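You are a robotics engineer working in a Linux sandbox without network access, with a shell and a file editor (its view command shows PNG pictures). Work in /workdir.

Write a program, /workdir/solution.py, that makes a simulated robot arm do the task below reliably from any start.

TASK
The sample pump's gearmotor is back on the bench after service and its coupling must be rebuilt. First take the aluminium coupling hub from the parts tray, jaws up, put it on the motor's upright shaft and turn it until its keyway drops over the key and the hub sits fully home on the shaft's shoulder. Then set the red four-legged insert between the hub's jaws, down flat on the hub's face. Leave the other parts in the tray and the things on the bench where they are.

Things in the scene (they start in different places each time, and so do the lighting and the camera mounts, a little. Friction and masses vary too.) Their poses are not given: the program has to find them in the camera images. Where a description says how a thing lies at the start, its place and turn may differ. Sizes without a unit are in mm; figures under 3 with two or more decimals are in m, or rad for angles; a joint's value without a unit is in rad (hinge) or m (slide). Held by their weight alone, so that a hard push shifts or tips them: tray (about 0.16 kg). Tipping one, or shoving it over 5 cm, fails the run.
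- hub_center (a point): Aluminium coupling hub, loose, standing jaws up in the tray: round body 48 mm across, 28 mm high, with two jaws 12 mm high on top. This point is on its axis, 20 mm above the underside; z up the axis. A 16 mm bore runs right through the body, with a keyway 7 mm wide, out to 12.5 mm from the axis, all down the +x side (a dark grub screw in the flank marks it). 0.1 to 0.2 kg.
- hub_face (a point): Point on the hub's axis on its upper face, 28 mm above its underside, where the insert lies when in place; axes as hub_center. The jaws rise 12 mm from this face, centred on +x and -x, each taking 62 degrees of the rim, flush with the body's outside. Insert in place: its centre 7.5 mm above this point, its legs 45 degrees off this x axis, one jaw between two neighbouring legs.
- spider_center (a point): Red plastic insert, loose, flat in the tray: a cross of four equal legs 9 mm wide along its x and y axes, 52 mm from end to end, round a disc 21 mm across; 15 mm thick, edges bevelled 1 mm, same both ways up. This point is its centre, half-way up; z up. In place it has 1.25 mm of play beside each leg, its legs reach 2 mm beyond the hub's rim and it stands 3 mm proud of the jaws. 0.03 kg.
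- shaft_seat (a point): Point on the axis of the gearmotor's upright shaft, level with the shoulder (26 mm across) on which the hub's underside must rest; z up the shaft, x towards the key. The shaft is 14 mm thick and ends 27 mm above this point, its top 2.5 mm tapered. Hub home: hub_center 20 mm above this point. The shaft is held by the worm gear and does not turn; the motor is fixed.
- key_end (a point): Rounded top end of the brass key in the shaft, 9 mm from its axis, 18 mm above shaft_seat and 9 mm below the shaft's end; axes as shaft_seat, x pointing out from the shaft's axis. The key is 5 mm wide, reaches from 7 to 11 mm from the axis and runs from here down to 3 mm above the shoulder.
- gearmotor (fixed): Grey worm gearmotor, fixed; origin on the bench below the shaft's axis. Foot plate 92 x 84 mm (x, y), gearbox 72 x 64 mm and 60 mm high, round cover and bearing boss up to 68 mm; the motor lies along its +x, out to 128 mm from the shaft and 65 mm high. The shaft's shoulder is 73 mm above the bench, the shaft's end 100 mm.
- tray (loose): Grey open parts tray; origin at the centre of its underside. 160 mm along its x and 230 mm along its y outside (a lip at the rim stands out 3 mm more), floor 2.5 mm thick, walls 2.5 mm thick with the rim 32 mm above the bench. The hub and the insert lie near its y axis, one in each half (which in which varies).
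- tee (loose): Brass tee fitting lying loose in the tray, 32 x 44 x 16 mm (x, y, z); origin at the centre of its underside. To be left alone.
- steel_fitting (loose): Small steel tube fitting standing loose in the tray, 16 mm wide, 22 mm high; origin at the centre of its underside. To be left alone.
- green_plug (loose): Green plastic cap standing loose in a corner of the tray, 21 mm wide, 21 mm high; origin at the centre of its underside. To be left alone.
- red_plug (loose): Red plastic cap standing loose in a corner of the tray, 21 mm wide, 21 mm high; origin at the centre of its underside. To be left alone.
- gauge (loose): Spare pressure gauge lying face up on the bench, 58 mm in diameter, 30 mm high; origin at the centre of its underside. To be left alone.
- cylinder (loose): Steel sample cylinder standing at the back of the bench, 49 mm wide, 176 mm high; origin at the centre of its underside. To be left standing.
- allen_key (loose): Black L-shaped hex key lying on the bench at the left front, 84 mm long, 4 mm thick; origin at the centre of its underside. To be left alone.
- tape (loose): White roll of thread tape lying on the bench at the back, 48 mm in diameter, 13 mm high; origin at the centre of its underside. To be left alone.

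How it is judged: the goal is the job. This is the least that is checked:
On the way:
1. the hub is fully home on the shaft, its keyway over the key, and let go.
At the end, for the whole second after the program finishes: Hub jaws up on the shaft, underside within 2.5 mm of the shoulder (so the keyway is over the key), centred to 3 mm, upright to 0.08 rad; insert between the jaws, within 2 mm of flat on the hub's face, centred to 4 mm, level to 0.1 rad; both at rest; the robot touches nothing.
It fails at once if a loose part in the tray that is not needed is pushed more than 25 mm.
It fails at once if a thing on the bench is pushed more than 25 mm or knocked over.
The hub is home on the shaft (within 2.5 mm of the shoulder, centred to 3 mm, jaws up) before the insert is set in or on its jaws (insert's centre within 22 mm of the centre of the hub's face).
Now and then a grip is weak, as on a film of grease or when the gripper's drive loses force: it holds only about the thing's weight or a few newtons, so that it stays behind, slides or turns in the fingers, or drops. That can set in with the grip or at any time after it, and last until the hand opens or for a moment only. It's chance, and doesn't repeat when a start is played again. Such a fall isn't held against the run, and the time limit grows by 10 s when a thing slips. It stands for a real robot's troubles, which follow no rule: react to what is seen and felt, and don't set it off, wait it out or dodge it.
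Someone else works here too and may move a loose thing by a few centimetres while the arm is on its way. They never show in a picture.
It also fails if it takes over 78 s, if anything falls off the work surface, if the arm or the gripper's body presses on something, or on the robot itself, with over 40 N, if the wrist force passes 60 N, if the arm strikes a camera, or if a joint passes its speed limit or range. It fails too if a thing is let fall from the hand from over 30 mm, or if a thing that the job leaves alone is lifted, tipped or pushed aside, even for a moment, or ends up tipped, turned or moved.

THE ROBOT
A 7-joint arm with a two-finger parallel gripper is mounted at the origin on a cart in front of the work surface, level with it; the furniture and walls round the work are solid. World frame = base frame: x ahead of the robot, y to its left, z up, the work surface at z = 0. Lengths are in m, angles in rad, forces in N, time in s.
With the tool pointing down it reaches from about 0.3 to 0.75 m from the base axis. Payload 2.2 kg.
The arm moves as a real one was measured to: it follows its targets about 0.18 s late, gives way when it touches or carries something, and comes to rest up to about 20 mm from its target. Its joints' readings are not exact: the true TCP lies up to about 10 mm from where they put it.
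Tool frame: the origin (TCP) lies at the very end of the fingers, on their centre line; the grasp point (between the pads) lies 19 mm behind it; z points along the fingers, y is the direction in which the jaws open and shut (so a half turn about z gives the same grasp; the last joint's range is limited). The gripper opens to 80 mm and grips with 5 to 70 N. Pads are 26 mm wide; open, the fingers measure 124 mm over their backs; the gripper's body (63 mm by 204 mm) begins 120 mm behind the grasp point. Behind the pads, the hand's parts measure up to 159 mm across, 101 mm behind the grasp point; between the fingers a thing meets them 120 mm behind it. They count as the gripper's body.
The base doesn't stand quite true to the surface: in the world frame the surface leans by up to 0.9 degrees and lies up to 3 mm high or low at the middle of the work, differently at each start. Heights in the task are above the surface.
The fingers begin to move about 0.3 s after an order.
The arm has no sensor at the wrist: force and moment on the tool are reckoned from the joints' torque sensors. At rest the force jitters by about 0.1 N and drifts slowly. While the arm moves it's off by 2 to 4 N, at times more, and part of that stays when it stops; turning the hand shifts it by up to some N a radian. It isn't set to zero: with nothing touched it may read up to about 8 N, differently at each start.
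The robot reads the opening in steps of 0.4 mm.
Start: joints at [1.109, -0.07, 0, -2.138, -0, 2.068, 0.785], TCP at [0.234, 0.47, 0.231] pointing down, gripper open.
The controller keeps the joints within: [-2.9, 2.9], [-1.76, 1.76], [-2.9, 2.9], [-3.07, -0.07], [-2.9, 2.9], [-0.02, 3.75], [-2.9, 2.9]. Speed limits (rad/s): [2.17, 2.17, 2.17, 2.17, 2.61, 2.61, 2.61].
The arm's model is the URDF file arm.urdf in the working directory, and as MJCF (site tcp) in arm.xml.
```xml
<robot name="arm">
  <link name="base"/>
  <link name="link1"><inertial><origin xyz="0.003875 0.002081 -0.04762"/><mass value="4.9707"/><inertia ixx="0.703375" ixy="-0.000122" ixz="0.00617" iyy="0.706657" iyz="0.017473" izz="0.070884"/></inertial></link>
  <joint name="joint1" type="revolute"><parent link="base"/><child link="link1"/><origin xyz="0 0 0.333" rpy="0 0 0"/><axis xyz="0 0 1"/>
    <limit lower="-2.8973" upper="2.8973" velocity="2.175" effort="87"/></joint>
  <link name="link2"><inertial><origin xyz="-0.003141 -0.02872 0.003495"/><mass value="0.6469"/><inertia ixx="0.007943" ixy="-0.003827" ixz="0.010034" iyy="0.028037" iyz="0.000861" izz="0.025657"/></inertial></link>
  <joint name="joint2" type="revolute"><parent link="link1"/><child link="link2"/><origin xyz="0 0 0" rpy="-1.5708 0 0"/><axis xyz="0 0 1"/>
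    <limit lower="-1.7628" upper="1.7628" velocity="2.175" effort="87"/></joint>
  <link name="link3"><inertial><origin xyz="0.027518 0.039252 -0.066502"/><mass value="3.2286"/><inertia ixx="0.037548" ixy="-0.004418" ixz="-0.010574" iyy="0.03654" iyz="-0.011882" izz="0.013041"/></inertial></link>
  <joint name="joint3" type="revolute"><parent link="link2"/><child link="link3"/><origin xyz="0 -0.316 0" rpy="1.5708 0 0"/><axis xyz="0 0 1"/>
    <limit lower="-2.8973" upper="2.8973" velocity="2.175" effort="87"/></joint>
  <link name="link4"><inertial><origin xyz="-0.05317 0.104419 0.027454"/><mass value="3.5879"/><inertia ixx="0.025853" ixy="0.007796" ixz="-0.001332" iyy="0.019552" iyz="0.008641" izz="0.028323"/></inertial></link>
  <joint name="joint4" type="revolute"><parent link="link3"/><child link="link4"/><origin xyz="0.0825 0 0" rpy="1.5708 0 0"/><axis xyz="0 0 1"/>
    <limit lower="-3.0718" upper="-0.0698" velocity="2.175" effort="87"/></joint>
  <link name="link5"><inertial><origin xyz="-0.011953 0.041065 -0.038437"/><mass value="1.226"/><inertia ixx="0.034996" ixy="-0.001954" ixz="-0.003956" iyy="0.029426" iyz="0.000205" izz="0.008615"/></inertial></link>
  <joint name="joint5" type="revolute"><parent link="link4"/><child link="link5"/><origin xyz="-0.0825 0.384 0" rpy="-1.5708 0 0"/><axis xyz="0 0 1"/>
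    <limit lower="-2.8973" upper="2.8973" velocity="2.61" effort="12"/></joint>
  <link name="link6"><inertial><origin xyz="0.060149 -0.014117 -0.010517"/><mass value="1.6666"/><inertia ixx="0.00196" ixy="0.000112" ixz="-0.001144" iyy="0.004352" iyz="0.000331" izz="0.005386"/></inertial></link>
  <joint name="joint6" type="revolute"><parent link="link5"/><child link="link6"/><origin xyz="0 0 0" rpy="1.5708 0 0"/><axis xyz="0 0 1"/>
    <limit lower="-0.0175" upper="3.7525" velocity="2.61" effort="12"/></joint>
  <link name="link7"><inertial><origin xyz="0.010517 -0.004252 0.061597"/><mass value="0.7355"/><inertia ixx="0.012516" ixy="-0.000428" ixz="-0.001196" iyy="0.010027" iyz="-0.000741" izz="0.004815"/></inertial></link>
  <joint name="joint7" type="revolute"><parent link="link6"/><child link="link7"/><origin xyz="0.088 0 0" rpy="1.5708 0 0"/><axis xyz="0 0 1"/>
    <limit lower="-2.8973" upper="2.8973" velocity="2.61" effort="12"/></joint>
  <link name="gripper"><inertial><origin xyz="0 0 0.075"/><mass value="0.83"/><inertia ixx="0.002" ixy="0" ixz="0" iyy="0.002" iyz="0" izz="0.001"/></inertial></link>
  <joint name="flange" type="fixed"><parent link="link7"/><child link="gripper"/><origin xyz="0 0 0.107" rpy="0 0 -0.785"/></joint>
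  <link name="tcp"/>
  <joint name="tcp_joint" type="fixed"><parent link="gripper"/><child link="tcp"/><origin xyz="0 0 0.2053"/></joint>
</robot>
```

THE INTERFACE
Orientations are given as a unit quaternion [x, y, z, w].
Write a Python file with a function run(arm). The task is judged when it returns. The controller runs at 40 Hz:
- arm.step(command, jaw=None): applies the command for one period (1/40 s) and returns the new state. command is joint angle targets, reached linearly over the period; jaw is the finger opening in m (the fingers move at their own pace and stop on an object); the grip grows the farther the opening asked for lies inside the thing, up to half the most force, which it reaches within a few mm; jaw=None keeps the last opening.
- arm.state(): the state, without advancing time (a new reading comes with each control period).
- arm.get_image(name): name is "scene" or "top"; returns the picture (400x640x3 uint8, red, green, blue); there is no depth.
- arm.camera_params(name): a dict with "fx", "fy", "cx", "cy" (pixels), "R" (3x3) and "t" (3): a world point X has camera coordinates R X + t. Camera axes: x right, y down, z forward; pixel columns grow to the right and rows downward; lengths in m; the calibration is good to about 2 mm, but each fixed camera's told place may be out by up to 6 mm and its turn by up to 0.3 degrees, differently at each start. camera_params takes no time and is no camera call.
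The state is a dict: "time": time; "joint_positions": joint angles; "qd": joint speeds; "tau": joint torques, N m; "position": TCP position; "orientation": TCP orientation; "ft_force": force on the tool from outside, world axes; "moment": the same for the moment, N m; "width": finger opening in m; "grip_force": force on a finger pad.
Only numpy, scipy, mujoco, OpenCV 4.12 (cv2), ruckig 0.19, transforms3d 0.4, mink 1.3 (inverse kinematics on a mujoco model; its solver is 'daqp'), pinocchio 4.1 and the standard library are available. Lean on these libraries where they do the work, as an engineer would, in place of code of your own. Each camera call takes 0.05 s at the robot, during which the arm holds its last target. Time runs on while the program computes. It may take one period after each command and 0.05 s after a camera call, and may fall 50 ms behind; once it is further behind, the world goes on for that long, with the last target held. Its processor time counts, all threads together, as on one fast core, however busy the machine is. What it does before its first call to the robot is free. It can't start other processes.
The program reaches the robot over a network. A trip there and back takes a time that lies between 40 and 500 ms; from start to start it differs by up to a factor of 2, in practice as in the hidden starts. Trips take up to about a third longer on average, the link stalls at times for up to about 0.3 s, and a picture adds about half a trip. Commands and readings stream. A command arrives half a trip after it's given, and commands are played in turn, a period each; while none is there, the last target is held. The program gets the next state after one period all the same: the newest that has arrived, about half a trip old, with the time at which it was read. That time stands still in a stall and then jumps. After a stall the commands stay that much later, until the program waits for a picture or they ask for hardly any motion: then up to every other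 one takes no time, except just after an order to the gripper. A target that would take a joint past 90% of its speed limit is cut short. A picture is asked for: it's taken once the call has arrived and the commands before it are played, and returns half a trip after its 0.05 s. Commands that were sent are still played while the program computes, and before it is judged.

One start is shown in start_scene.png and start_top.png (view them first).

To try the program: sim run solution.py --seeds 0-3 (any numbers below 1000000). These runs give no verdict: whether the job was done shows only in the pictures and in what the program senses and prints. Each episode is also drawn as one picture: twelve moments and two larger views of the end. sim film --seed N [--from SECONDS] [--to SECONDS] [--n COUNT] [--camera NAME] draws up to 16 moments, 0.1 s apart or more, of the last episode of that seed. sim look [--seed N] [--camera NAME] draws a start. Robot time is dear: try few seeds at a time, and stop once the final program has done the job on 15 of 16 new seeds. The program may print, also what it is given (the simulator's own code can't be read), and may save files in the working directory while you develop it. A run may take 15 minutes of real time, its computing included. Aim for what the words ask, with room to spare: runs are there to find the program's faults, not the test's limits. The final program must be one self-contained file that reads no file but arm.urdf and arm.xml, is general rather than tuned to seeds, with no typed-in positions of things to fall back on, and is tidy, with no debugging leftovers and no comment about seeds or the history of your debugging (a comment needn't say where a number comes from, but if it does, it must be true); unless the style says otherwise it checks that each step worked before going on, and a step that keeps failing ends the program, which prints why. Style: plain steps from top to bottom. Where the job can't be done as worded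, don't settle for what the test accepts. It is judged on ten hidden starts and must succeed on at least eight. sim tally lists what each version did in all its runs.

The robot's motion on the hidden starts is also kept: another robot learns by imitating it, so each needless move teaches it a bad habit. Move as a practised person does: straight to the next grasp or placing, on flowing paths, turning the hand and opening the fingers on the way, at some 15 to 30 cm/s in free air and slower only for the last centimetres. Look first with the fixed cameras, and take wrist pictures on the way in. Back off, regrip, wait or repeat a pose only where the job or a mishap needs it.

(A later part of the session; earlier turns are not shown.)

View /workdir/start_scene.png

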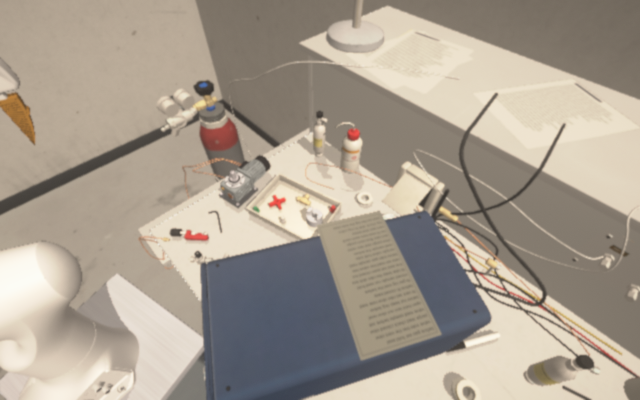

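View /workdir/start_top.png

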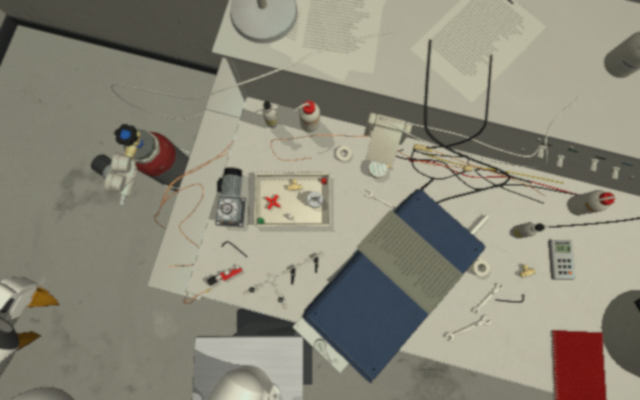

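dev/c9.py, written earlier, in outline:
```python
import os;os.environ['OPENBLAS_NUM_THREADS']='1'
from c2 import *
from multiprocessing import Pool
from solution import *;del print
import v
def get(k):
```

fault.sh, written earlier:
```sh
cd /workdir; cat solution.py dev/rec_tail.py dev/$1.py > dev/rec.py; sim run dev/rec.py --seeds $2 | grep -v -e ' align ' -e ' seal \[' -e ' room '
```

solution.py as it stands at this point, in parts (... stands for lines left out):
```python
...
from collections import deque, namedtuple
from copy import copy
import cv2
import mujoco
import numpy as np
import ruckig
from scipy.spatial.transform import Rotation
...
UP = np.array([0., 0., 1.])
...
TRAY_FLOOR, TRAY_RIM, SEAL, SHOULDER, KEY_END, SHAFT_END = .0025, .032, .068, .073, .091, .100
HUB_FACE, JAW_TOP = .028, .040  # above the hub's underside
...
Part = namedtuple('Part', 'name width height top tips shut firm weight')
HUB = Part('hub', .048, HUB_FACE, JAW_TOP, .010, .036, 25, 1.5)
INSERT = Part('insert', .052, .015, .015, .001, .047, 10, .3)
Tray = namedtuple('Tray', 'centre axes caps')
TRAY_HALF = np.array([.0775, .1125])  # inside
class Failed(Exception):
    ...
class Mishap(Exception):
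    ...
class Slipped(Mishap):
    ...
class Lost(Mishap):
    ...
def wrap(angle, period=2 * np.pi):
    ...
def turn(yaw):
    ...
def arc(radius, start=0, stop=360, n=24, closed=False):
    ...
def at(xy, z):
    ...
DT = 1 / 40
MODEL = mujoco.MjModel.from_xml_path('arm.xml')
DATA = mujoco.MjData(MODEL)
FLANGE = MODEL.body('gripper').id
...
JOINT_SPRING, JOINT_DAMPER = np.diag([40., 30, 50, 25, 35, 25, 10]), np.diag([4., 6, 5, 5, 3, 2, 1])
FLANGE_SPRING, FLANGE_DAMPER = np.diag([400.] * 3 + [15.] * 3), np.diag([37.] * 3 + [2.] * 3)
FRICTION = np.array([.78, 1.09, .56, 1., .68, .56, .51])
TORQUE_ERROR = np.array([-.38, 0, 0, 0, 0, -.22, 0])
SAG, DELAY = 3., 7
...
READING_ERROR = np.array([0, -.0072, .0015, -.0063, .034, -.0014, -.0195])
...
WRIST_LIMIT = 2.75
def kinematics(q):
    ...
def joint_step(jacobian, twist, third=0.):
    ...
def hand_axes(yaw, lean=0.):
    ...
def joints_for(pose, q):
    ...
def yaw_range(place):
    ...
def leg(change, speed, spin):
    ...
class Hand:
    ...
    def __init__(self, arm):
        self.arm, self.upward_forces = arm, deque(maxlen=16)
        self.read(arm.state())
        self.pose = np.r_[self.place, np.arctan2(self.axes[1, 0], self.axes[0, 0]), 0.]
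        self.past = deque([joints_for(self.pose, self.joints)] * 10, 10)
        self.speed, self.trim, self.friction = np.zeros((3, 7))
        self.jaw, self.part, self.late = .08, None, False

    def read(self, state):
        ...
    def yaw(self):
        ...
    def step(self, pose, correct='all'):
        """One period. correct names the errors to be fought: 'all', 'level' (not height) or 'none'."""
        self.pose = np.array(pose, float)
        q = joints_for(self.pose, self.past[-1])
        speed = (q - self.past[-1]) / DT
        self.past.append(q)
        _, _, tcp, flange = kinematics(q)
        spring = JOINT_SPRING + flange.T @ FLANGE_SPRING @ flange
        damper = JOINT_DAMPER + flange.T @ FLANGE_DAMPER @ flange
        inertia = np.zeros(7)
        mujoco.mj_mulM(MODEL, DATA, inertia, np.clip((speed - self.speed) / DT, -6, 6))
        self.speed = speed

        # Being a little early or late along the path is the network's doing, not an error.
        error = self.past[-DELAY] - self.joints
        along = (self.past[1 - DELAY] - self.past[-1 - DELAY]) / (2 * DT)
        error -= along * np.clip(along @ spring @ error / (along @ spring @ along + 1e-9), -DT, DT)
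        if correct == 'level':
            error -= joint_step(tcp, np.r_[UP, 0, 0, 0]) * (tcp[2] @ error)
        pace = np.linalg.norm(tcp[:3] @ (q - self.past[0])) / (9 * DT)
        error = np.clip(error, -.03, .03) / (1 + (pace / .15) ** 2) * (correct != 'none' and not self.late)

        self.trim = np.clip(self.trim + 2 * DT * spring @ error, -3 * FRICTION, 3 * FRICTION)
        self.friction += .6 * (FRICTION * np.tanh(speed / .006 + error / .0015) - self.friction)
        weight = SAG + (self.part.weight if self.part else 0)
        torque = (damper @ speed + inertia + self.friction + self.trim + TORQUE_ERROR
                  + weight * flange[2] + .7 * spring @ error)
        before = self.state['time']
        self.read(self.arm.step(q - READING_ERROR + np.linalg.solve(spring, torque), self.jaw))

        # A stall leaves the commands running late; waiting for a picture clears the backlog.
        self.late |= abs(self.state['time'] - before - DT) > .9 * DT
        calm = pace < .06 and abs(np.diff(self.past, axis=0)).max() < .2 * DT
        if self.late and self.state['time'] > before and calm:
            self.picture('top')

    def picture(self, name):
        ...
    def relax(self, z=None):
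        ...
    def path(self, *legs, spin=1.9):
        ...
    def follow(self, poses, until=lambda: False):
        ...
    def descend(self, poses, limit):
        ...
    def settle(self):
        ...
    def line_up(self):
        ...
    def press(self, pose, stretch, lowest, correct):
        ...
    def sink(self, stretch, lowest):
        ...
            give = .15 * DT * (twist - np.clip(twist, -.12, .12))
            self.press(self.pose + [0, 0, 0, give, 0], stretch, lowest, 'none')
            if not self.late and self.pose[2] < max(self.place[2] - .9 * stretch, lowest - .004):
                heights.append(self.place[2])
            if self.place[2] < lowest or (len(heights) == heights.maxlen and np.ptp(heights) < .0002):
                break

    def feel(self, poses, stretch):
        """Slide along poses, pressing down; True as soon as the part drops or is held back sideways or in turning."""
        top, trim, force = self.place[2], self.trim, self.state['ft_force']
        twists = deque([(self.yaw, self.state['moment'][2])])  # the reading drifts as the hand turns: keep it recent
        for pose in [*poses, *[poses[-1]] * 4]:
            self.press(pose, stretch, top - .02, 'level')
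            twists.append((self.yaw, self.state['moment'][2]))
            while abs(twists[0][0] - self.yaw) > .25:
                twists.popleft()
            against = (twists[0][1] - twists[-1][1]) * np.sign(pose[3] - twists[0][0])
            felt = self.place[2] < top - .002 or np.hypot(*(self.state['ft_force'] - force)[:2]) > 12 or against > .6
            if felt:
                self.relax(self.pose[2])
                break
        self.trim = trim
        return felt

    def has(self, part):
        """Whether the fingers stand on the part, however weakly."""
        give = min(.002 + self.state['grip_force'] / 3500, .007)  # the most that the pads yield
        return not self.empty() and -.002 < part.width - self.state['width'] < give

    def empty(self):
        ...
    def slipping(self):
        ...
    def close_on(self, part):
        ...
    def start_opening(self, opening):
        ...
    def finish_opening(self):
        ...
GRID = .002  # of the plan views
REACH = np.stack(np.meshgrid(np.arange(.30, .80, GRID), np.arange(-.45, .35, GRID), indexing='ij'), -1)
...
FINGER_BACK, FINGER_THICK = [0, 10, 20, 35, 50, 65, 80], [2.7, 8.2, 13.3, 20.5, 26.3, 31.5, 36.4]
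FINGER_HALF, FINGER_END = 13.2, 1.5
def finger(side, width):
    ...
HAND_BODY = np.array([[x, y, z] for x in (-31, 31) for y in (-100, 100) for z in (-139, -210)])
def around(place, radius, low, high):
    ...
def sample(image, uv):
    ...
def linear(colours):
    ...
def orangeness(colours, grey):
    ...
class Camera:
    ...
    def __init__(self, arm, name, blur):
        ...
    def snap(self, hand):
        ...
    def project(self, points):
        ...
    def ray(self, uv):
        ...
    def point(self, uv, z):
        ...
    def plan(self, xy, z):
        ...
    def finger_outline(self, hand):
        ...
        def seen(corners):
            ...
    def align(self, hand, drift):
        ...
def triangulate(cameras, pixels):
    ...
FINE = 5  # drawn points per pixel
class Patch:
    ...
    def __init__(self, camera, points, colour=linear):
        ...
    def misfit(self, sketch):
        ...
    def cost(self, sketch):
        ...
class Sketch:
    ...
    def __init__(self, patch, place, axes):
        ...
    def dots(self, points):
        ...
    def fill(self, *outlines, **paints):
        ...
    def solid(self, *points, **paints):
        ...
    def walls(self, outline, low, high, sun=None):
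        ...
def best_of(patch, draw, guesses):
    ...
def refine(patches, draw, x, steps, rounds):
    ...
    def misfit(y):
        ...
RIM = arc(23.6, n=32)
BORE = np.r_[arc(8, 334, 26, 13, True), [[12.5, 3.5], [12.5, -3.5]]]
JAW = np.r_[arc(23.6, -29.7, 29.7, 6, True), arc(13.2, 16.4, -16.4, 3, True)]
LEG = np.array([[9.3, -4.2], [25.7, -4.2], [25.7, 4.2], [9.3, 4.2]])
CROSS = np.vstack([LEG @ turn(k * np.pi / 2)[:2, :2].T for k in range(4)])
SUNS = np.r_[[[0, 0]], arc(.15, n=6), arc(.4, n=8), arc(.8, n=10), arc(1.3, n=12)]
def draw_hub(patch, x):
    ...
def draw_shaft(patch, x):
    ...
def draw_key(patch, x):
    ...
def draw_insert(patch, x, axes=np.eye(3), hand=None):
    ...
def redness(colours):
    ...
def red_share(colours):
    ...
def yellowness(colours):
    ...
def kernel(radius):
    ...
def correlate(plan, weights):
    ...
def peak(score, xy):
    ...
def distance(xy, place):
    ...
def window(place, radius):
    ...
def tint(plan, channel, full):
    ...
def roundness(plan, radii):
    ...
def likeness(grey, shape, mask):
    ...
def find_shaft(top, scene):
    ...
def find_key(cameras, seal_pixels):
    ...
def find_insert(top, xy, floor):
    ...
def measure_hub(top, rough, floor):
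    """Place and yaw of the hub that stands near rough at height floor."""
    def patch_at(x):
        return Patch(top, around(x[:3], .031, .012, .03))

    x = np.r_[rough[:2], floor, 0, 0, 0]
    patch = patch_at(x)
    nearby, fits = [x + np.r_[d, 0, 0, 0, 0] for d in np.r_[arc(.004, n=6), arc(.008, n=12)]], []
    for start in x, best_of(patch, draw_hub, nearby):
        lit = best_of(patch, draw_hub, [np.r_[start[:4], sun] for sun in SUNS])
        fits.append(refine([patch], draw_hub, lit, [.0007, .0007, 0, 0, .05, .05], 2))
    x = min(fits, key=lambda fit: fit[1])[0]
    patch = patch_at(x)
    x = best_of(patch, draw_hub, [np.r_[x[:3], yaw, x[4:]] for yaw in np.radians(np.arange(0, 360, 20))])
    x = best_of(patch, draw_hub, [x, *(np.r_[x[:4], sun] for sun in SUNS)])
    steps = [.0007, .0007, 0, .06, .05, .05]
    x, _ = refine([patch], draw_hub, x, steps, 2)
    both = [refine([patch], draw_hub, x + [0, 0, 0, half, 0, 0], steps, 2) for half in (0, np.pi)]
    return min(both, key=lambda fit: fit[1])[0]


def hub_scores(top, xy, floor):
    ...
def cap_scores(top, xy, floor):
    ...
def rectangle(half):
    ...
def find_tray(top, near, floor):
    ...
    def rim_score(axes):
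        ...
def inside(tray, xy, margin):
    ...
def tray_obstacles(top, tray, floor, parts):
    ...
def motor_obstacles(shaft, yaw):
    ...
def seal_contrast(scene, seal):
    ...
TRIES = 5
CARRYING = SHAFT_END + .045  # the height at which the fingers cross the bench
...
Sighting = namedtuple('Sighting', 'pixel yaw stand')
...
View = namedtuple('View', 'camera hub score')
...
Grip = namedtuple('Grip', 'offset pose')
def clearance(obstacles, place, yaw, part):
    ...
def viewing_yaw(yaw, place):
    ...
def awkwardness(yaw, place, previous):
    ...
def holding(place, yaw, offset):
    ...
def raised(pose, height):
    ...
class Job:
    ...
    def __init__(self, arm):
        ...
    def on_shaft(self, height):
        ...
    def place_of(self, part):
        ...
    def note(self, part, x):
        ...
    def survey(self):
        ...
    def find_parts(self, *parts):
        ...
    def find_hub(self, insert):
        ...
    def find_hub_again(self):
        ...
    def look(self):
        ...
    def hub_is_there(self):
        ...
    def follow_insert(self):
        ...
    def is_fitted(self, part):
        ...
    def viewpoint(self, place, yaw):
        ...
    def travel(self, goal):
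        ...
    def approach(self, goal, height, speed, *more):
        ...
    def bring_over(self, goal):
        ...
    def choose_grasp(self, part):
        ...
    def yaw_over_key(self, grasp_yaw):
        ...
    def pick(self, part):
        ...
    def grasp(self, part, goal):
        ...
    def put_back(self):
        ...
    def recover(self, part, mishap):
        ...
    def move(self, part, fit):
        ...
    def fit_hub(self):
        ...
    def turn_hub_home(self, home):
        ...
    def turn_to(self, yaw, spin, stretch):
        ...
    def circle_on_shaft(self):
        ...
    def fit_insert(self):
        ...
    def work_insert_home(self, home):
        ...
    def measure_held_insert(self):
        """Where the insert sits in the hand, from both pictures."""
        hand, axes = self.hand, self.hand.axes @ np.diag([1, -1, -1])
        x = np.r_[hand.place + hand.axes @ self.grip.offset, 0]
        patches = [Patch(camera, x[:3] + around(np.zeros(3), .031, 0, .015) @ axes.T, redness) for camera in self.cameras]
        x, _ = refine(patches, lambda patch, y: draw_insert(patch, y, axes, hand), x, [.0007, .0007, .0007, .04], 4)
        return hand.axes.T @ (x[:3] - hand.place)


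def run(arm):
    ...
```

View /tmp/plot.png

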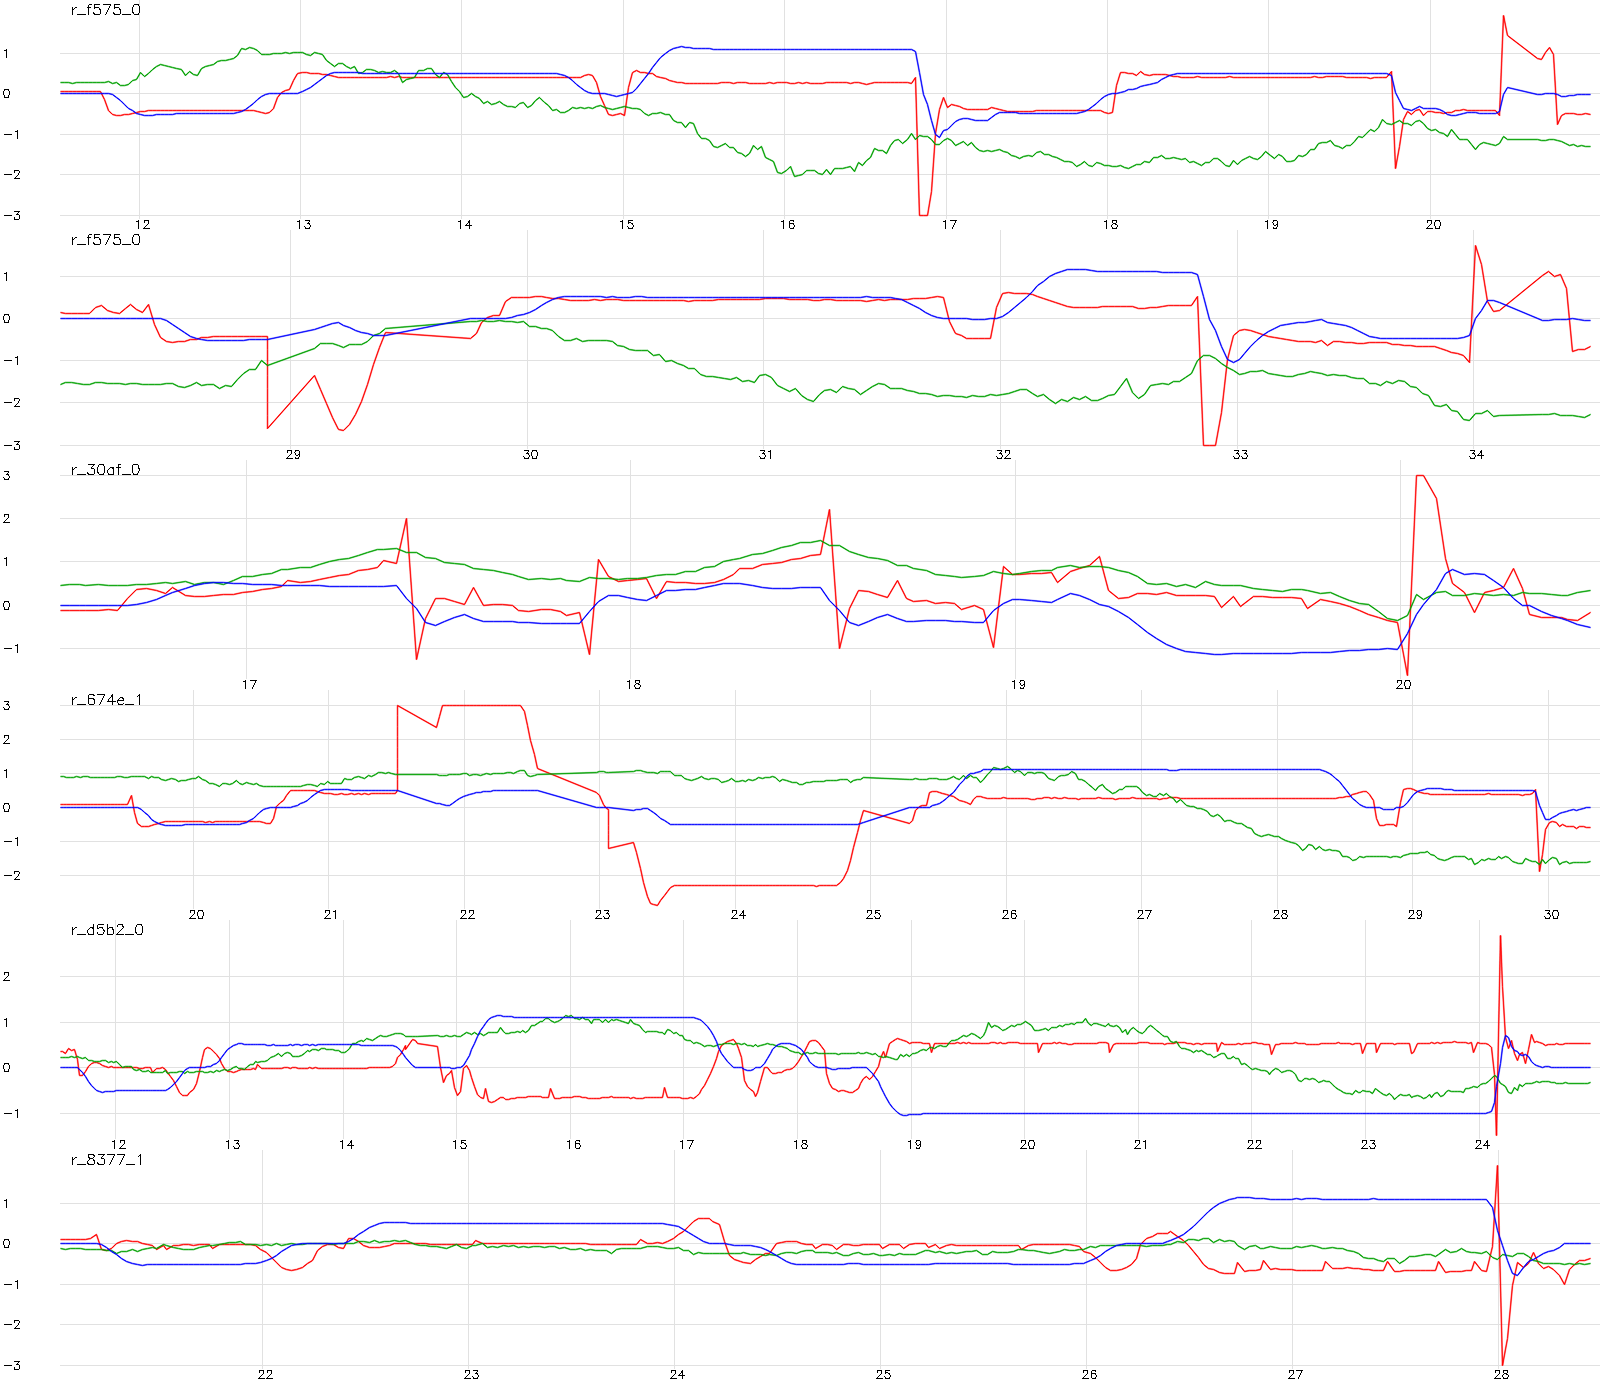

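```bash
cd /workdir/dev && cat > c11.py <<'E'
from c9 import *
import time
def one(a):
    k,j=a;d=pickle.load(open(f'data/r_{k}_0.pkl','rb'));t,c=cams(d);t.image=d['pics'][0]['im'].astype('f');c.image=[p for p in d['pics'] if p['name']=='scene'][0]['im'].astype('f')
    px=find_shaft(t,c)[0];c.centre=c.centre+px[1]-c.project(t.point(px[0],SEAL))
    g=[l for l in d['log'] if l['grip_force']>25][0];xy=window(g['position']+np.array([.0007,.0011,0])*j,.1)
    x=measure_hub(t,peak(hub_scores(t,xy,.0025)*(distance(xy,g['position'])<.03),xy)[0],.0025)
    flip=abs(wrap(x[3]-np.radians(HUBS[k])))>1.6;H=[0,np.pi][::-1 if flip else 1];o=[]
    steps=[.0007,.0007,0,.06,.05,.05];p=Patch(t,around(x[:3],.031,.012,.03))
    B=[refine([p],draw_hub,x+[0,0,0,h,0,0],steps,2) for h in H];o.append(np.log(B[1][1]/B[0][1]))
    p=Patch(t,around(x[:3],.016,.026,.03));C=[refine([p],draw_hub,b[0],[.0005,.0005,0,0,0,0],2)[1] for b in B];o.append(np.log(C[1]/C[0]))
    t0=time.process_time()
    p=Patch(c,around(x[:3],.027,0,.04));y=best_of(p,draw_hub,[x+np.r_[dd,0,0,0,0] for dd in np.r_[[[0,0]],arc(.003,n=6)]]);y,_=refine([p],draw_hub,y,[.0007,.0007,0,0,.05,.05],2)
    p=Patch(c,around(y[:3],.022,.004,.034));C=[refine([p],draw_hub,y+[0,0,0,h,0,0],[.0007,.0007,0,0,0,0],1)[1] for h in H];o.append(np.log(C[1]/C[0]))
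    return f'{k} {"FLIP" if flip else "    "} {np.array(o)} sum {sum(o):.2f} {time.process_time()-t0:.2f}'
if __name__=='__main__':
    R=Pool(4).map(one,[(k,j) for k in HUBS for j in(0,1,2)])
    for i in range(0,len(R),3): print(' | '.join(R[i:i+3]))
E
python c11.py
```

```text
0e09      [0.21 0.7  0.13] sum 1.05 0.05 | 0e09      [0.28 0.7  0.2 ] sum 1.18 0.05 | 0e09      [0.29 0.7  0.13] sum 1.12 0.05
691e      [0.08 0.34 0.07] sum 0.49 0.05 | 691e      [0.1  0.46 0.04] sum 0.61 0.05 | 691e FLIP [0.18 0.2  0.05] sum 0.44 0.05
edea      [-0.01  0.45  0.07] sum 0.50 0.05 | edea      [0.06 0.42 0.15] sum 0.64 0.04 | edea      [0.1  0.47 0.15] sum 0.72 0.04
72f4      [0.07 0.33 0.09] sum 0.48 0.05 | 72f4      [0.08 0.26 0.1 ] sum 0.44 0.05 | 72f4      [0.13 0.26 0.05] sum 0.43 0.04
30af      [0.32 0.66 0.11] sum 1.09 0.05 | 30af      [0.31 0.76 0.06] sum 1.13 0.05 | 30af      [0.34 0.72 0.1 ] sum 1.16 0.05
91ac      [0.45 0.54 0.2 ] sum 1.19 0.05 | 91ac      [0.44 0.6  0.2 ] sum 1.24 0.05 | 91ac      [0.41 0.57 0.24] sum 1.23 0.05
8a2c      [0.46 0.71 0.24] sum 1.41 0.05 | 8a2c      [0.53 0.81 0.3 ] sum 1.64 0.05 | 8a2c      [0.62 0.87 0.29] sum 1.78 0.04
8db0      [ 0.22  0.23 -0.07] sum 0.39 0.05 | 8db0      [0.27 0.11 0.02] sum 0.39 0.05 | 8db0      [ 0.23  0.41 -0.06] sum 0.57 0.04
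8c89      [ 0.2   0.35 -0.04] sum 0.52 0.04 | 8c89 FLIP [ 0.06  0.06 -0.1 ] sum 0.03 0.05 | 8c89      [ 0.22  0.39 -0.01] sum 0.60 0.05
d76b      [0.3  0.55 0.11] sum 0.97 0.05 | d76b      [0.22 0.82 0.14] sum 1.18 0.05 | d76b      [0.35 0.72 0.07] sum 1.14 0.05
b909      [0.42 1.17 0.14] sum 1.72 0.05 | b909      [0.4  1.2  0.14] sum 1.74 0.05 | b909      [0.35 1.11 0.16] sum 1.61 0.05
674e FLIP [-0.11 -0.16 -0.04] sum -0.31 0.05 | 674e FLIP [-0.07 -0.18 -0.04] sum -0.29 0.05 | 674e FLIP [-0.1  -0.22 -0.03] sum -0.35 0.05
8377      [-0.01  0.24 -0.02] sum 0.22 0.05 | 8377      [ 0.04  0.17 -0.01] sum 0.19 0.05 | 8377 FLIP [-0.    0.31 -0.  ] sum 0.31 0.05
d44c      [0.31 0.91 0.13] sum 1.35 0.05 | d44c      [0.3  0.76 0.12] sum 1.18 0.05 | d44c      [0.31 0.82 0.14] sum 1.27 0.05
da5a      [0.22 0.52 0.14] sum 0.87 0.05 | da5a      [0.25 0.48 0.14] sum 0.87 0.05 | da5a      [0.25 0.59 0.13] sum 0.97 0.05
8fb1      [0.15 0.43 0.14] sum 0.72 0.05 | 8fb1      [0.11 0.01 0.  ] sum 0.12 0.04 | 8fb1      [ 0.1   0.11 -0.01] sum 0.21 0.04
61a4      [0.26 0.61 0.03] sum 0.91 0.04 | 61a4      [0.16 0.64 0.05] sum 0.85 0.04 | 61a4      [0.33 0.59 0.05] sum 0.97 0.04
d5b2      [0.15 0.69 0.05] sum 0.89 0.04 | d5b2      [0.1  0.72 0.05] sum 0.87 0.05 | d5b2      [0.1  0.77 0.04] sum 0.92 0.05
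f575      [ 0.02  0.56 -0.01] sum 0.57 0.04 | f575      [-0.    0.54 -0.07] sum 0.47 0.04 | f575      [-0.03  0.58 -0.04] sum 0.52 0.04
e827      [0.24 0.62 0.2 ] sum 1.06 0.05 | e827      [0.25 0.45 0.13] sum 0.83 0.04 | e827      [0.34 0.34 0.16] sum 0.84 0.05
```

```bash
cd /workdir/dev && cat > c11.py <<'E'
from c9 import *
import time
def one(a):
    k,j=a;d=pickle.load(open(f'data/r_{k}_0.pkl','rb'));t,c=cams(d);t.image=d['pics'][0]['im'].astype('f')
    g=[l for l in d['log'] if l['grip_force']>25][0];xy=window(g['position']+np.array([.0007,.0011,0])*j,.1)
    x=measure_hub(t,peak(hub_scores(t,xy,.0025)*(distance(xy,g['position'])<.03),xy)[0],.0025)
    flip=abs(wrap(x[3]-np.radians(HUBS[k])))>1.6;H=[0,np.pi][::-1 if flip else 1];o=[]
    X=[x+[0,0,0,h,0,0] for h in H]
    for r in .016,.019:
        p=Patch(t,around(x[:3],r,.026,.03));C=[refine([p],draw_hub,b,[.0005,.0005,0,0,0,0],2)[1] for b in X];o.append(np.log(C[1]/C[0]))
        C=[refine([p],draw_hub,best_of(p,draw_hub,[b,*(np.r_[b[:4],s] for s in SUNS)]),[.0005,.0005,0,0,.05,.05],2)[1] for b in X];o.append(np.log(C[1]/C[0]))
    return f'{k} {"FLIP" if flip else "    "} {np.array(o)}'
if __name__=='__main__':
    R=Pool(4).map(one,[(k,j) for k in HUBS for j in(0,1,2)])
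    for i in range(0,len(R),3): print(' | '.join(R[i:i+3]))
E
python c11.py
```

```text
0e09      [0.75 0.46 0.46 0.5 ] | 0e09      [0.67 0.58 0.47 0.5 ] | 0e09      [0.72 0.75 0.5  0.38]
691e      [0.4  0.36 0.42 0.41] | 691e      [0.13 0.21 0.29 0.3 ] | 691e FLIP [0.29 0.23 0.32 0.29]
edea      [0.43 0.99 0.07 0.78] | edea      [0.39 1.05 0.14 0.66] | edea      [0.36 0.7  0.19 0.72]
72f4      [0.33 0.39 0.25 0.35] | 72f4      [0.31 0.28 0.4  0.4 ] | 72f4      [0.31 0.32 0.19 0.34]
30af      [0.72 0.65 0.57 0.47] | 30af      [0.71 0.76 0.56 0.34] | 30af      [0.74 0.65 0.54 0.49]
91ac      [0.54 0.58 0.63 0.58] | 91ac      [0.59 0.51 0.6  0.48] | 91ac      [0.68 0.57 0.57 0.39]
8a2c      [0.71 0.8  0.59 0.76] | 8a2c      [0.85 0.86 0.61 0.77] | 8a2c      [0.83 0.78 0.58 0.71]
8db0      [0.14 0.23 0.11 0.31] | 8db0      [0.03 0.24 0.17 0.24] | 8db0      [0.08 0.14 0.16 0.2 ]
8c89      [0.35 0.85 0.42 0.39] | 8c89 FLIP [0.11 0.39 0.06 0.15] | 8c89      [0.38 0.26 0.52 0.56]
d76b      [0.59 0.82 0.55 0.68] | d76b      [0.92 0.88 0.77 0.77] | d76b      [0.78 0.84 0.48 0.7 ]
b909      [1.09 1.22 1.13 1.26] | b909      [1.18 1.01 1.15 1.15] | b909      [1.16 1.39 1.   1.13]
674e FLIP [-0.15  0.49 -0.12  0.22] | 674e FLIP [-0.19  0.34 -0.12  0.2 ] | 674e FLIP [-0.22  0.45 -0.14  0.23]
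8377      [0.17 0.27 0.13 0.13] | 8377      [0.17 0.3  0.15 0.23] | 8377 FLIP [0.17 0.09 0.07 0.15]
d44c      [0.94 1.14 0.62 0.86] | d44c      [0.86 1.02 0.61 0.79] | d44c      [0.84 0.74 0.52 1.08]
da5a      [0.53 0.74 0.49 0.56] | da5a      [0.54 0.29 0.52 0.77] | da5a      [0.58 0.52 0.44 0.48]
8fb1      [0.41 0.62 0.33 0.4 ] | 8fb1      [ 0.14 -0.02  0.15  0.02] | 8fb1      [0.17 0.01 0.08 0.1 ]
61a4      [0.7  0.71 0.59 0.64] | 61a4      [0.56 0.65 0.61 0.63] | 61a4      [0.66 0.7  0.59 0.63]
d5b2      [0.62 0.54 0.57 0.56] | d5b2      [0.6  0.44 0.72 0.61] | d5b2      [0.75 0.51 0.68 0.75]
f575      [0.55 0.4  0.35 0.33] | f575      [0.61 0.48 0.39 0.29] | f575      [0.59 0.49 0.29 0.24]
e827      [ 0.48 -0.37  0.47 -0.01] | e827      [0.47 0.4  0.45 0.34] | e827      [0.27 0.1  0.33 0.08]
```

```bash
cd /workdir && cat > /tmp/ed.py <<'E'
for fn in 'solution.py','dev/sol_debug.py':
    s=open(fn).read()
    def rep(a,b,n=1):
        global s
        assert s.count(a)==n,(fn,s.count(a),a)
        s=s.replace(a,b)
    rep("""    both = [refine([patch], draw_hub, x + [0, 0, 0, half, 0, 0], steps, 2) for half in (0, np.pi)]
    return min(both, key=lambda fit: fit[1])[0]
""","""
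    # The hub looks the same after a half turn, but for the keyway in its bore.
    bore = Patch(top, around(x[:3], .016, .026, .03))

    def bore_cost(y):
        _, cost = refine([bore], draw_hub, y, [.0005, .0005, 0, 0, 0, 0], 2)
        relit = best_of(bore, draw_hub, [y, *(np.r_[y[:4], sun] for sun in SUNS)])
        return cost * refine([bore], draw_hub, relit, [.0005, .0005, 0, 0, .05, .05], 2)[1]

    return refine([patch], draw_hub, min(x, x + [0, 0, 0, np.pi, 0, 0], key=bore_cost), steps, 2)[0]
""")
    rep("""        self.read(self.arm.step(q - READING_ERROR + np.linalg.solve(spring, torque), self.jaw))
""","""        self.sent.append(q + np.linalg.solve(spring, torque))
        self.read(self.arm.step(self.sent[-1] - READING_ERROR, self.jaw))
""")
    rep("""        self.speed, self.trim, self.friction = np""","""        self.sent = deque([self.joints] * DELAY, DELAY)
        self.speed, self.trim, self.friction = np""")
    a=s.index("    def feel(self");b=s.index("    def has(self")
    s=s[:a]+'''    def twist(self):
        """The moment about the vertical, both as it is read and as the wrist's spring shows it."""
        strain = self.sent[0][6] - self.joints[6]
        return np.array([self.state['moment'][2], (JOINT_SPRING[6, 6] + FLANGE_SPRING[5, 5]) * strain])

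    def feel(self, poses, stretch):
        """Slide along poses, pressing down; True as soon as the part drops or is held back sideways or in turning."""
        top, trim, force = self.place[2], self.trim, self.state['ft_force']
        twists = deque([(self.yaw, self.twist())])  # the reading drifts as the hand turns: keep it recent
        for pose in [*poses, *[poses[-1]] * 4]:
            self.press(pose, stretch, top - .02, 'level')
            while len(twists) > 1 and abs(twists[0][0] - self.yaw) > .25:
                twists.popleft()
            against = (twists[0][1] - self.twist()) * np.sign(pose[3] - twists[0][0])
            twists.append((self.yaw, self.twist()))
            felt = (self.place[2] < top - .002 or np.hypot(*(self.state['ft_force'] - force)[:2]) > 12
                    or all(against > [.6, .25]))
            if felt:
                self.relax(self.pose[2])
                break
        self.trim = trim
        return felt

'''+s[b:]
    rep("""        patches = [Patch(camera, x[:3] + around(np.zeros(3), .031, 0, .015) @ axes.T, redness) for camera in self.cameras]
""","""        bounds = x[:3] + around(np.zeros(3), .031, 0, .015) @ axes.T
        patches = [Patch(camera, bounds, redness) for camera in self.cameras]
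""")
    open(fn,'w').write(s)
E
python /tmp/ed.py; cd dev; sed -i 's/    X=\[x.*/    return f"{k} {np.degrees(wrap(x[3]-np.radians(HUBS[k]))):.0f}"/' c11.py; python c11.py | paste - - - -; cd ..; cat > dev/fe.py <<'E'

# keyway read the wrong way round; then the hand's height misjudged by 13 mm, as if the hub had slid in the fingers
_m=measure_hub
def measure_hub(*a): return _m(*a)+[0,0,0,np.pi,0,0]
_t=Job.turn_hub_home
def t(j,home):
    print('test first',_t(j,home));return _t(j,j.hand.place[2]-.013)
Job.turn_hub_home=t
E
sh dev/fault.sh fe 101
```

```text
0e09 -1 | 0e09 -0 | 0e09 2	691e -2 | 691e -1 | 691e -1	edea 2 | edea 0 | edea 1	72f4 1 | 72f4 1 | 72f4 2
30af 0 | 30af 0 | 30af 1	91ac 1 | 91ac 2 | 91ac 1	8a2c -1 | 8a2c 2 | 8a2c 1	8db0 1 | 8db0 -0 | 8db0 1
8c89 1 | 8c89 -5 | 8c89 1	d76b 1 | d76b -1 | d76b 1	b909 1 | b909 1 | b909 0	674e -1 | 674e 179 | 674e -1
8377 -4 | 8377 -3 | 8377 -4	d44c 1 | d44c 1 | d44c -1	da5a 1 | da5a 0 | da5a 1	8fb1 -1 | 8fb1 33 | 8fb1 31
61a4 -0 | 61a4 1 | 61a4 0	d5b2 1 | d5b2 -1 | d5b2 0	f575 -7 | f575 -6 | f575 -7	e827 -2 | e827 -10 | e827 -9
seed 101: ran (34.4 s, 1.02 s of it while the program computed)
  peaks (forces smoothed over 0.04 s; joint_speed as a share of its limit): {'wrist_N': 12.94, 'joint_speed': 0.68}
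  printed:
    0.8 hub score 0.83470416 0.2584959
    1.2 survey [0.6597 0.0097 0.068 ] 350.0 264.25057212324634 [ 0.5561 -0.1669  0.0025] [ 0.5999 -0.2713  0.0025]
    1.2 room 0.01919595518386083 48.34795729566058 0.0
    5.3 hub there 0.8173334 0.8173334
    7.2 grip hub [-0.0006 -0.      0.0099] 0.009115395775468854 -0.0032385333604514656
    11.7 sunk 0.016724498985033143
    12.9 swept 0.01670683580962276 23.00437737700196
    14.9 swept 0.01692451014375948 -23.330792266089187
    17.5 swept 0.016094343770434033 -157.53565197883978
    18.9 swept -0.0008781740992437059 -175.0593834181219
    18.9 test first False
    19.2 sunk 0.012973478866898688
    20.4 home -0.0007996727456196506 [ 0.0011  0.0005 -0.0338] True -172.1013285156683
    20.6 insert [ 0.6014 -0.2746 -0.0007] [ 0.6015 -0.2747 -0.0007  1.3251]
    21.1 seal contrast 0.008422136
    21.1 room 0.01883473442595319 -104.07941107211232 6.000000000000015
    23.6 insert [ 0.6028 -0.2732 -0.0007] [ 0.6027 -0.2732 -0.0007  1.3253]
    23.6 room 0.018898622805210926 -104.0678973772551 5.999999999999967
    25.2 touch 0.0037675033676144304 0.0005289700071629648 -0.0031682698036672036
    25.8 grip insert [0.0062 0.     0.0006] 0.004328527787474029 0.001228970007162965
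    28.4 held 0.048576 35.00008231960237 [0.0062 0.     0.0006] [0.0074 0.0003 0.0031] 1.5823870387363776 [array([108.2958]), array([175.1287])]
    31.4 sunk -0.0011326576154700313 [ 0.001  -0.0002 -0.0171]
    33.0 final [-0.0013 -0.0009  0.    ] -0.001469086538187784 4.096142388254596 [66.0311]
    33.0 The hub is home on the shaft and the insert lies between its jaws.
    saved r_f575_1
seed 101 drawn, picture: /workdir/pics/film_42_101.png
1 run
```

```bash
cd /workdir/dev && grep -n "def measure_hub" -A32 ../solution.py; cat > c12.py <<'E'
from c9 import *
import time
def mh(top, rough, floor):
    def patch_at(x): return Patch(top, around(x[:3], .031, .012, .03))
    x = np.r_[rough[:2], floor, 0, 0, 0]
    patch = patch_at(x)
    nearby, fits = [x + np.r_[d, 0, 0, 0, 0] for d in np.r_[arc(.004, n=6), arc(.008, n=12)]], []
    for start in x, best_of(patch, draw_hub, nearby):
        lit = best_of(patch, draw_hub, [np.r_[start[:4], sun] for sun in SUNS])
        fits.append(refine([patch], draw_hub, lit, [.0007, .0007, 0, 0, .05, .05], 2))
    x = min(fits, key=lambda fit: fit[1])[0]
    steps = [.0007, .0007, 0, .06, .05, .05]
    for step in 20,30:
        patch = patch_at(x)
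        x = best_of(patch, draw_hub, [x+[0,0,0,yaw,0,0] for yaw in np.radians(np.arange(0, 360, step))])
        x = best_of(patch, draw_hub, [x, *(np.r_[x[:4], sun] for sun in SUNS)])
        x, _ = refine([patch], draw_hub, x, steps, 2)
    bore = Patch(top, around(x[:3], .016, .026, .03))
    def bore_cost(y):
        _, cost = refine([bore], draw_hub, y, [.0005, .0005, 0, 0, 0, 0], 2)
        relit = best_of(bore, draw_hub, [y, *(np.r_[y[:4], sun] for sun in SUNS)])
        return cost * refine([bore], draw_hub, relit, [.0005, .0005, 0, 0, .05, .05], 2)[1]
    return refine([patch], draw_hub, min(x, x + [0, 0, 0, np.pi, 0, 0], key=bore_cost), steps, 2)[0]
def one(k):
    d=pickle.load(open(f'data/r_{k}_0.pkl','rb'));t,c=cams(d);t.image=d['pics'][0]['im'].astype('f');g=[l for l in d['log'] if l['grip_force']>25][0];o=k
    for f in measure_hub,mh:
        X=[];t0=time.process_time()
        for j in range(6):
            xy=window(g['position']+np.array([.0007,.0011,0])*j,.1);X.append(f(t,peak(hub_scores(t,xy,.0025)*(distance(xy,g['position'])<.03),xy)[0],.0025))
        X=np.array(X);o+=f' | {np.degrees(wrap(X[:,3]-np.radians(HUBS[k]))).round().astype(int)} ptp {1e3*np.ptp(X[:,:2],axis=0).max():.1f} {(time.process_time()-t0)/6:.2f}s'
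    return o
print('\n'.join(Pool(4).map(one,HUBS)))
E
python c12.py
```

```text
780:def measure_hub(top, rough, floor):
781-    """Place and yaw of the hub that stands near rough at height floor."""
782-    def patch_at(x):
783-        return Patch(top, around(x[:3], .031, .012, .03))
784-
785-    x = np.r_[rough[:2], floor, 0, 0, 0]
786-    patch = patch_at(x)
787-    nearby, fits = [x + np.r_[d, 0, 0, 0, 0] for d in np.r_[arc(.004, n=6), arc(.008, n=12)]], []
788-    for start in x, best_of(patch, draw_hub, nearby):
789-        lit = best_of(patch, draw_hub, [np.r_[start[:4], sun] for sun in SUNS])
790-        fits.append(refine([patch], draw_hub, lit, [.0007, .0007, 0, 0, .05, .05], 2))
791-    x = min(fits, key=lambda fit: fit[1])[0]
792-    patch = patch_at(x)
793-    x = best_of(patch, draw_hub, [np.r_[x[:3], yaw, x[4:]] for yaw in np.radians(np.arange(0, 360, 20))])
794-    x = best_of(patch, draw_hub, [x, *(np.r_[x[:4], sun] for sun in SUNS)])
795-    steps = [.0007, .0007, 0, .06, .05, .05]
796-    x, _ = refine([patch], draw_hub, x, steps, 2)
797-
798-    # The hub looks the same after a half turn, but for the keyway in its bore.
799-    bore = Patch(top, around(x[:3], .016, .026, .03))
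800-
801-    def bore_cost(y):
802-        _, cost = refine([bore], draw_hub, y, [.0005, .0005, 0, 0, 0, 0], 2)
803-        relit = best_of(bore, draw_hub, [y, *(np.r_[y[:4], sun] for sun in SUNS)])
804-        return cost * refine([bore], draw_hub, relit, [.0005, .0005, 0, 0, .05, .05], 2)[1]
805-
806-    return refine([patch], draw_hub, min(x, x + [0, 0, 0, np.pi, 0, 0], key=bore_cost), steps, 2)[0]
807-
808-
809-def hub_scores(top, xy, floor):
810-    return roundness(top.plan(xy, floor + HUB_FACE), (8, 24.5))
811-
812-
0e09 | [-1  0  2  1  1 -1] ptp 4.0 0.42s | [ 0 -1 -1  1  1  0] ptp 1.9 0.51s
691e | [-2 -1 -1 -2  0  0] ptp 0.2 0.42s | [ 1  0  0 -2  1  1] ptp 0.1 0.52s
edea | [2 0 1 1 1 0] ptp 0.2 0.43s | [1 2 1 1 2 1] ptp 0.4 0.52s
72f4 | [1 1 2 1 1 1] ptp 0.1 0.41s | [0 1 1 1 1 1] ptp 0.1 0.50s
30af | [0 0 1 1 0 0] ptp 0.6 0.42s | [0 1 1 0 1 0] ptp 0.2 0.50s
91ac | [1 2 1 0 1 2] ptp 0.2 0.41s | [2 2 0 1 1 2] ptp 0.1 0.50s
8a2c | [-1  2  1  0  2  0] ptp 0.2 0.42s | [0 1 1 1 2 1] ptp 0.1 0.51s
8db0 | [1 0 1 1 0 1] ptp 0.2 0.41s | [1 0 1 1 0 1] ptp 0.1 0.50s
8c89 | [ 1 -5  1 -1 -1 -2] ptp 0.7 0.42s | [ 1 -2  1  0  0  0] ptp 0.3 0.49s
d76b | [ 1 -1  1 -1  0  0] ptp 0.4 0.41s | [1 0 1 0 0 0] ptp 0.2 0.50s
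b909 | [1 1 0 0 0 0] ptp 0.1 0.43s | [1 1 1 1 0 0] ptp 0.1 0.52s
674e | [ -1 179  -1  -1  -2 179] ptp 1.2 0.41s | [179  -2  -1  -1  -1  -2] ptp 1.0 0.50s
8377 | [-4 -3 -4 -4 -3 -3] ptp 0.1 0.43s | [-3 -2 -2 -2 -3 -2] ptp 0.1 0.51s
d44c | [ 1  1 -1 -2  0  0] ptp 0.2 0.42s | [ 1  0  0 -1  0  1] ptp 0.2 0.50s
da5a | [1 0 1 0 1 0] ptp 0.3 0.43s | [0 0 0 1 0 0] ptp 0.2 0.52s
8fb1 | [-1 33 31 -3 -1 -4] ptp 1.7 0.42s | [-3 -1 -1 -3 -3 -3] ptp 0.5 0.50s
61a4 | [0 1 0 1 0 0] ptp 0.1 0.41s | [0 1 1 1 1 1] ptp 0.1 0.50s
d5b2 | [ 1 -1  0 -1  1  0] ptp 0.2 0.42s | [ 0 -1  0 -1  0  0] ptp 0.2 0.50s
f575 | [-7 -6 -7 -5 -7 -5] ptp 0.1 0.40s | [-6 -5 -6 -5 -6 -6] ptp 0.3 0.49s
e827 | [ -2 -10  -9 -14 -10  -8] ptp 1.6 0.42s | [ -6 -11  -7 -13  -8  -8] ptp 1.5 0.50s
```

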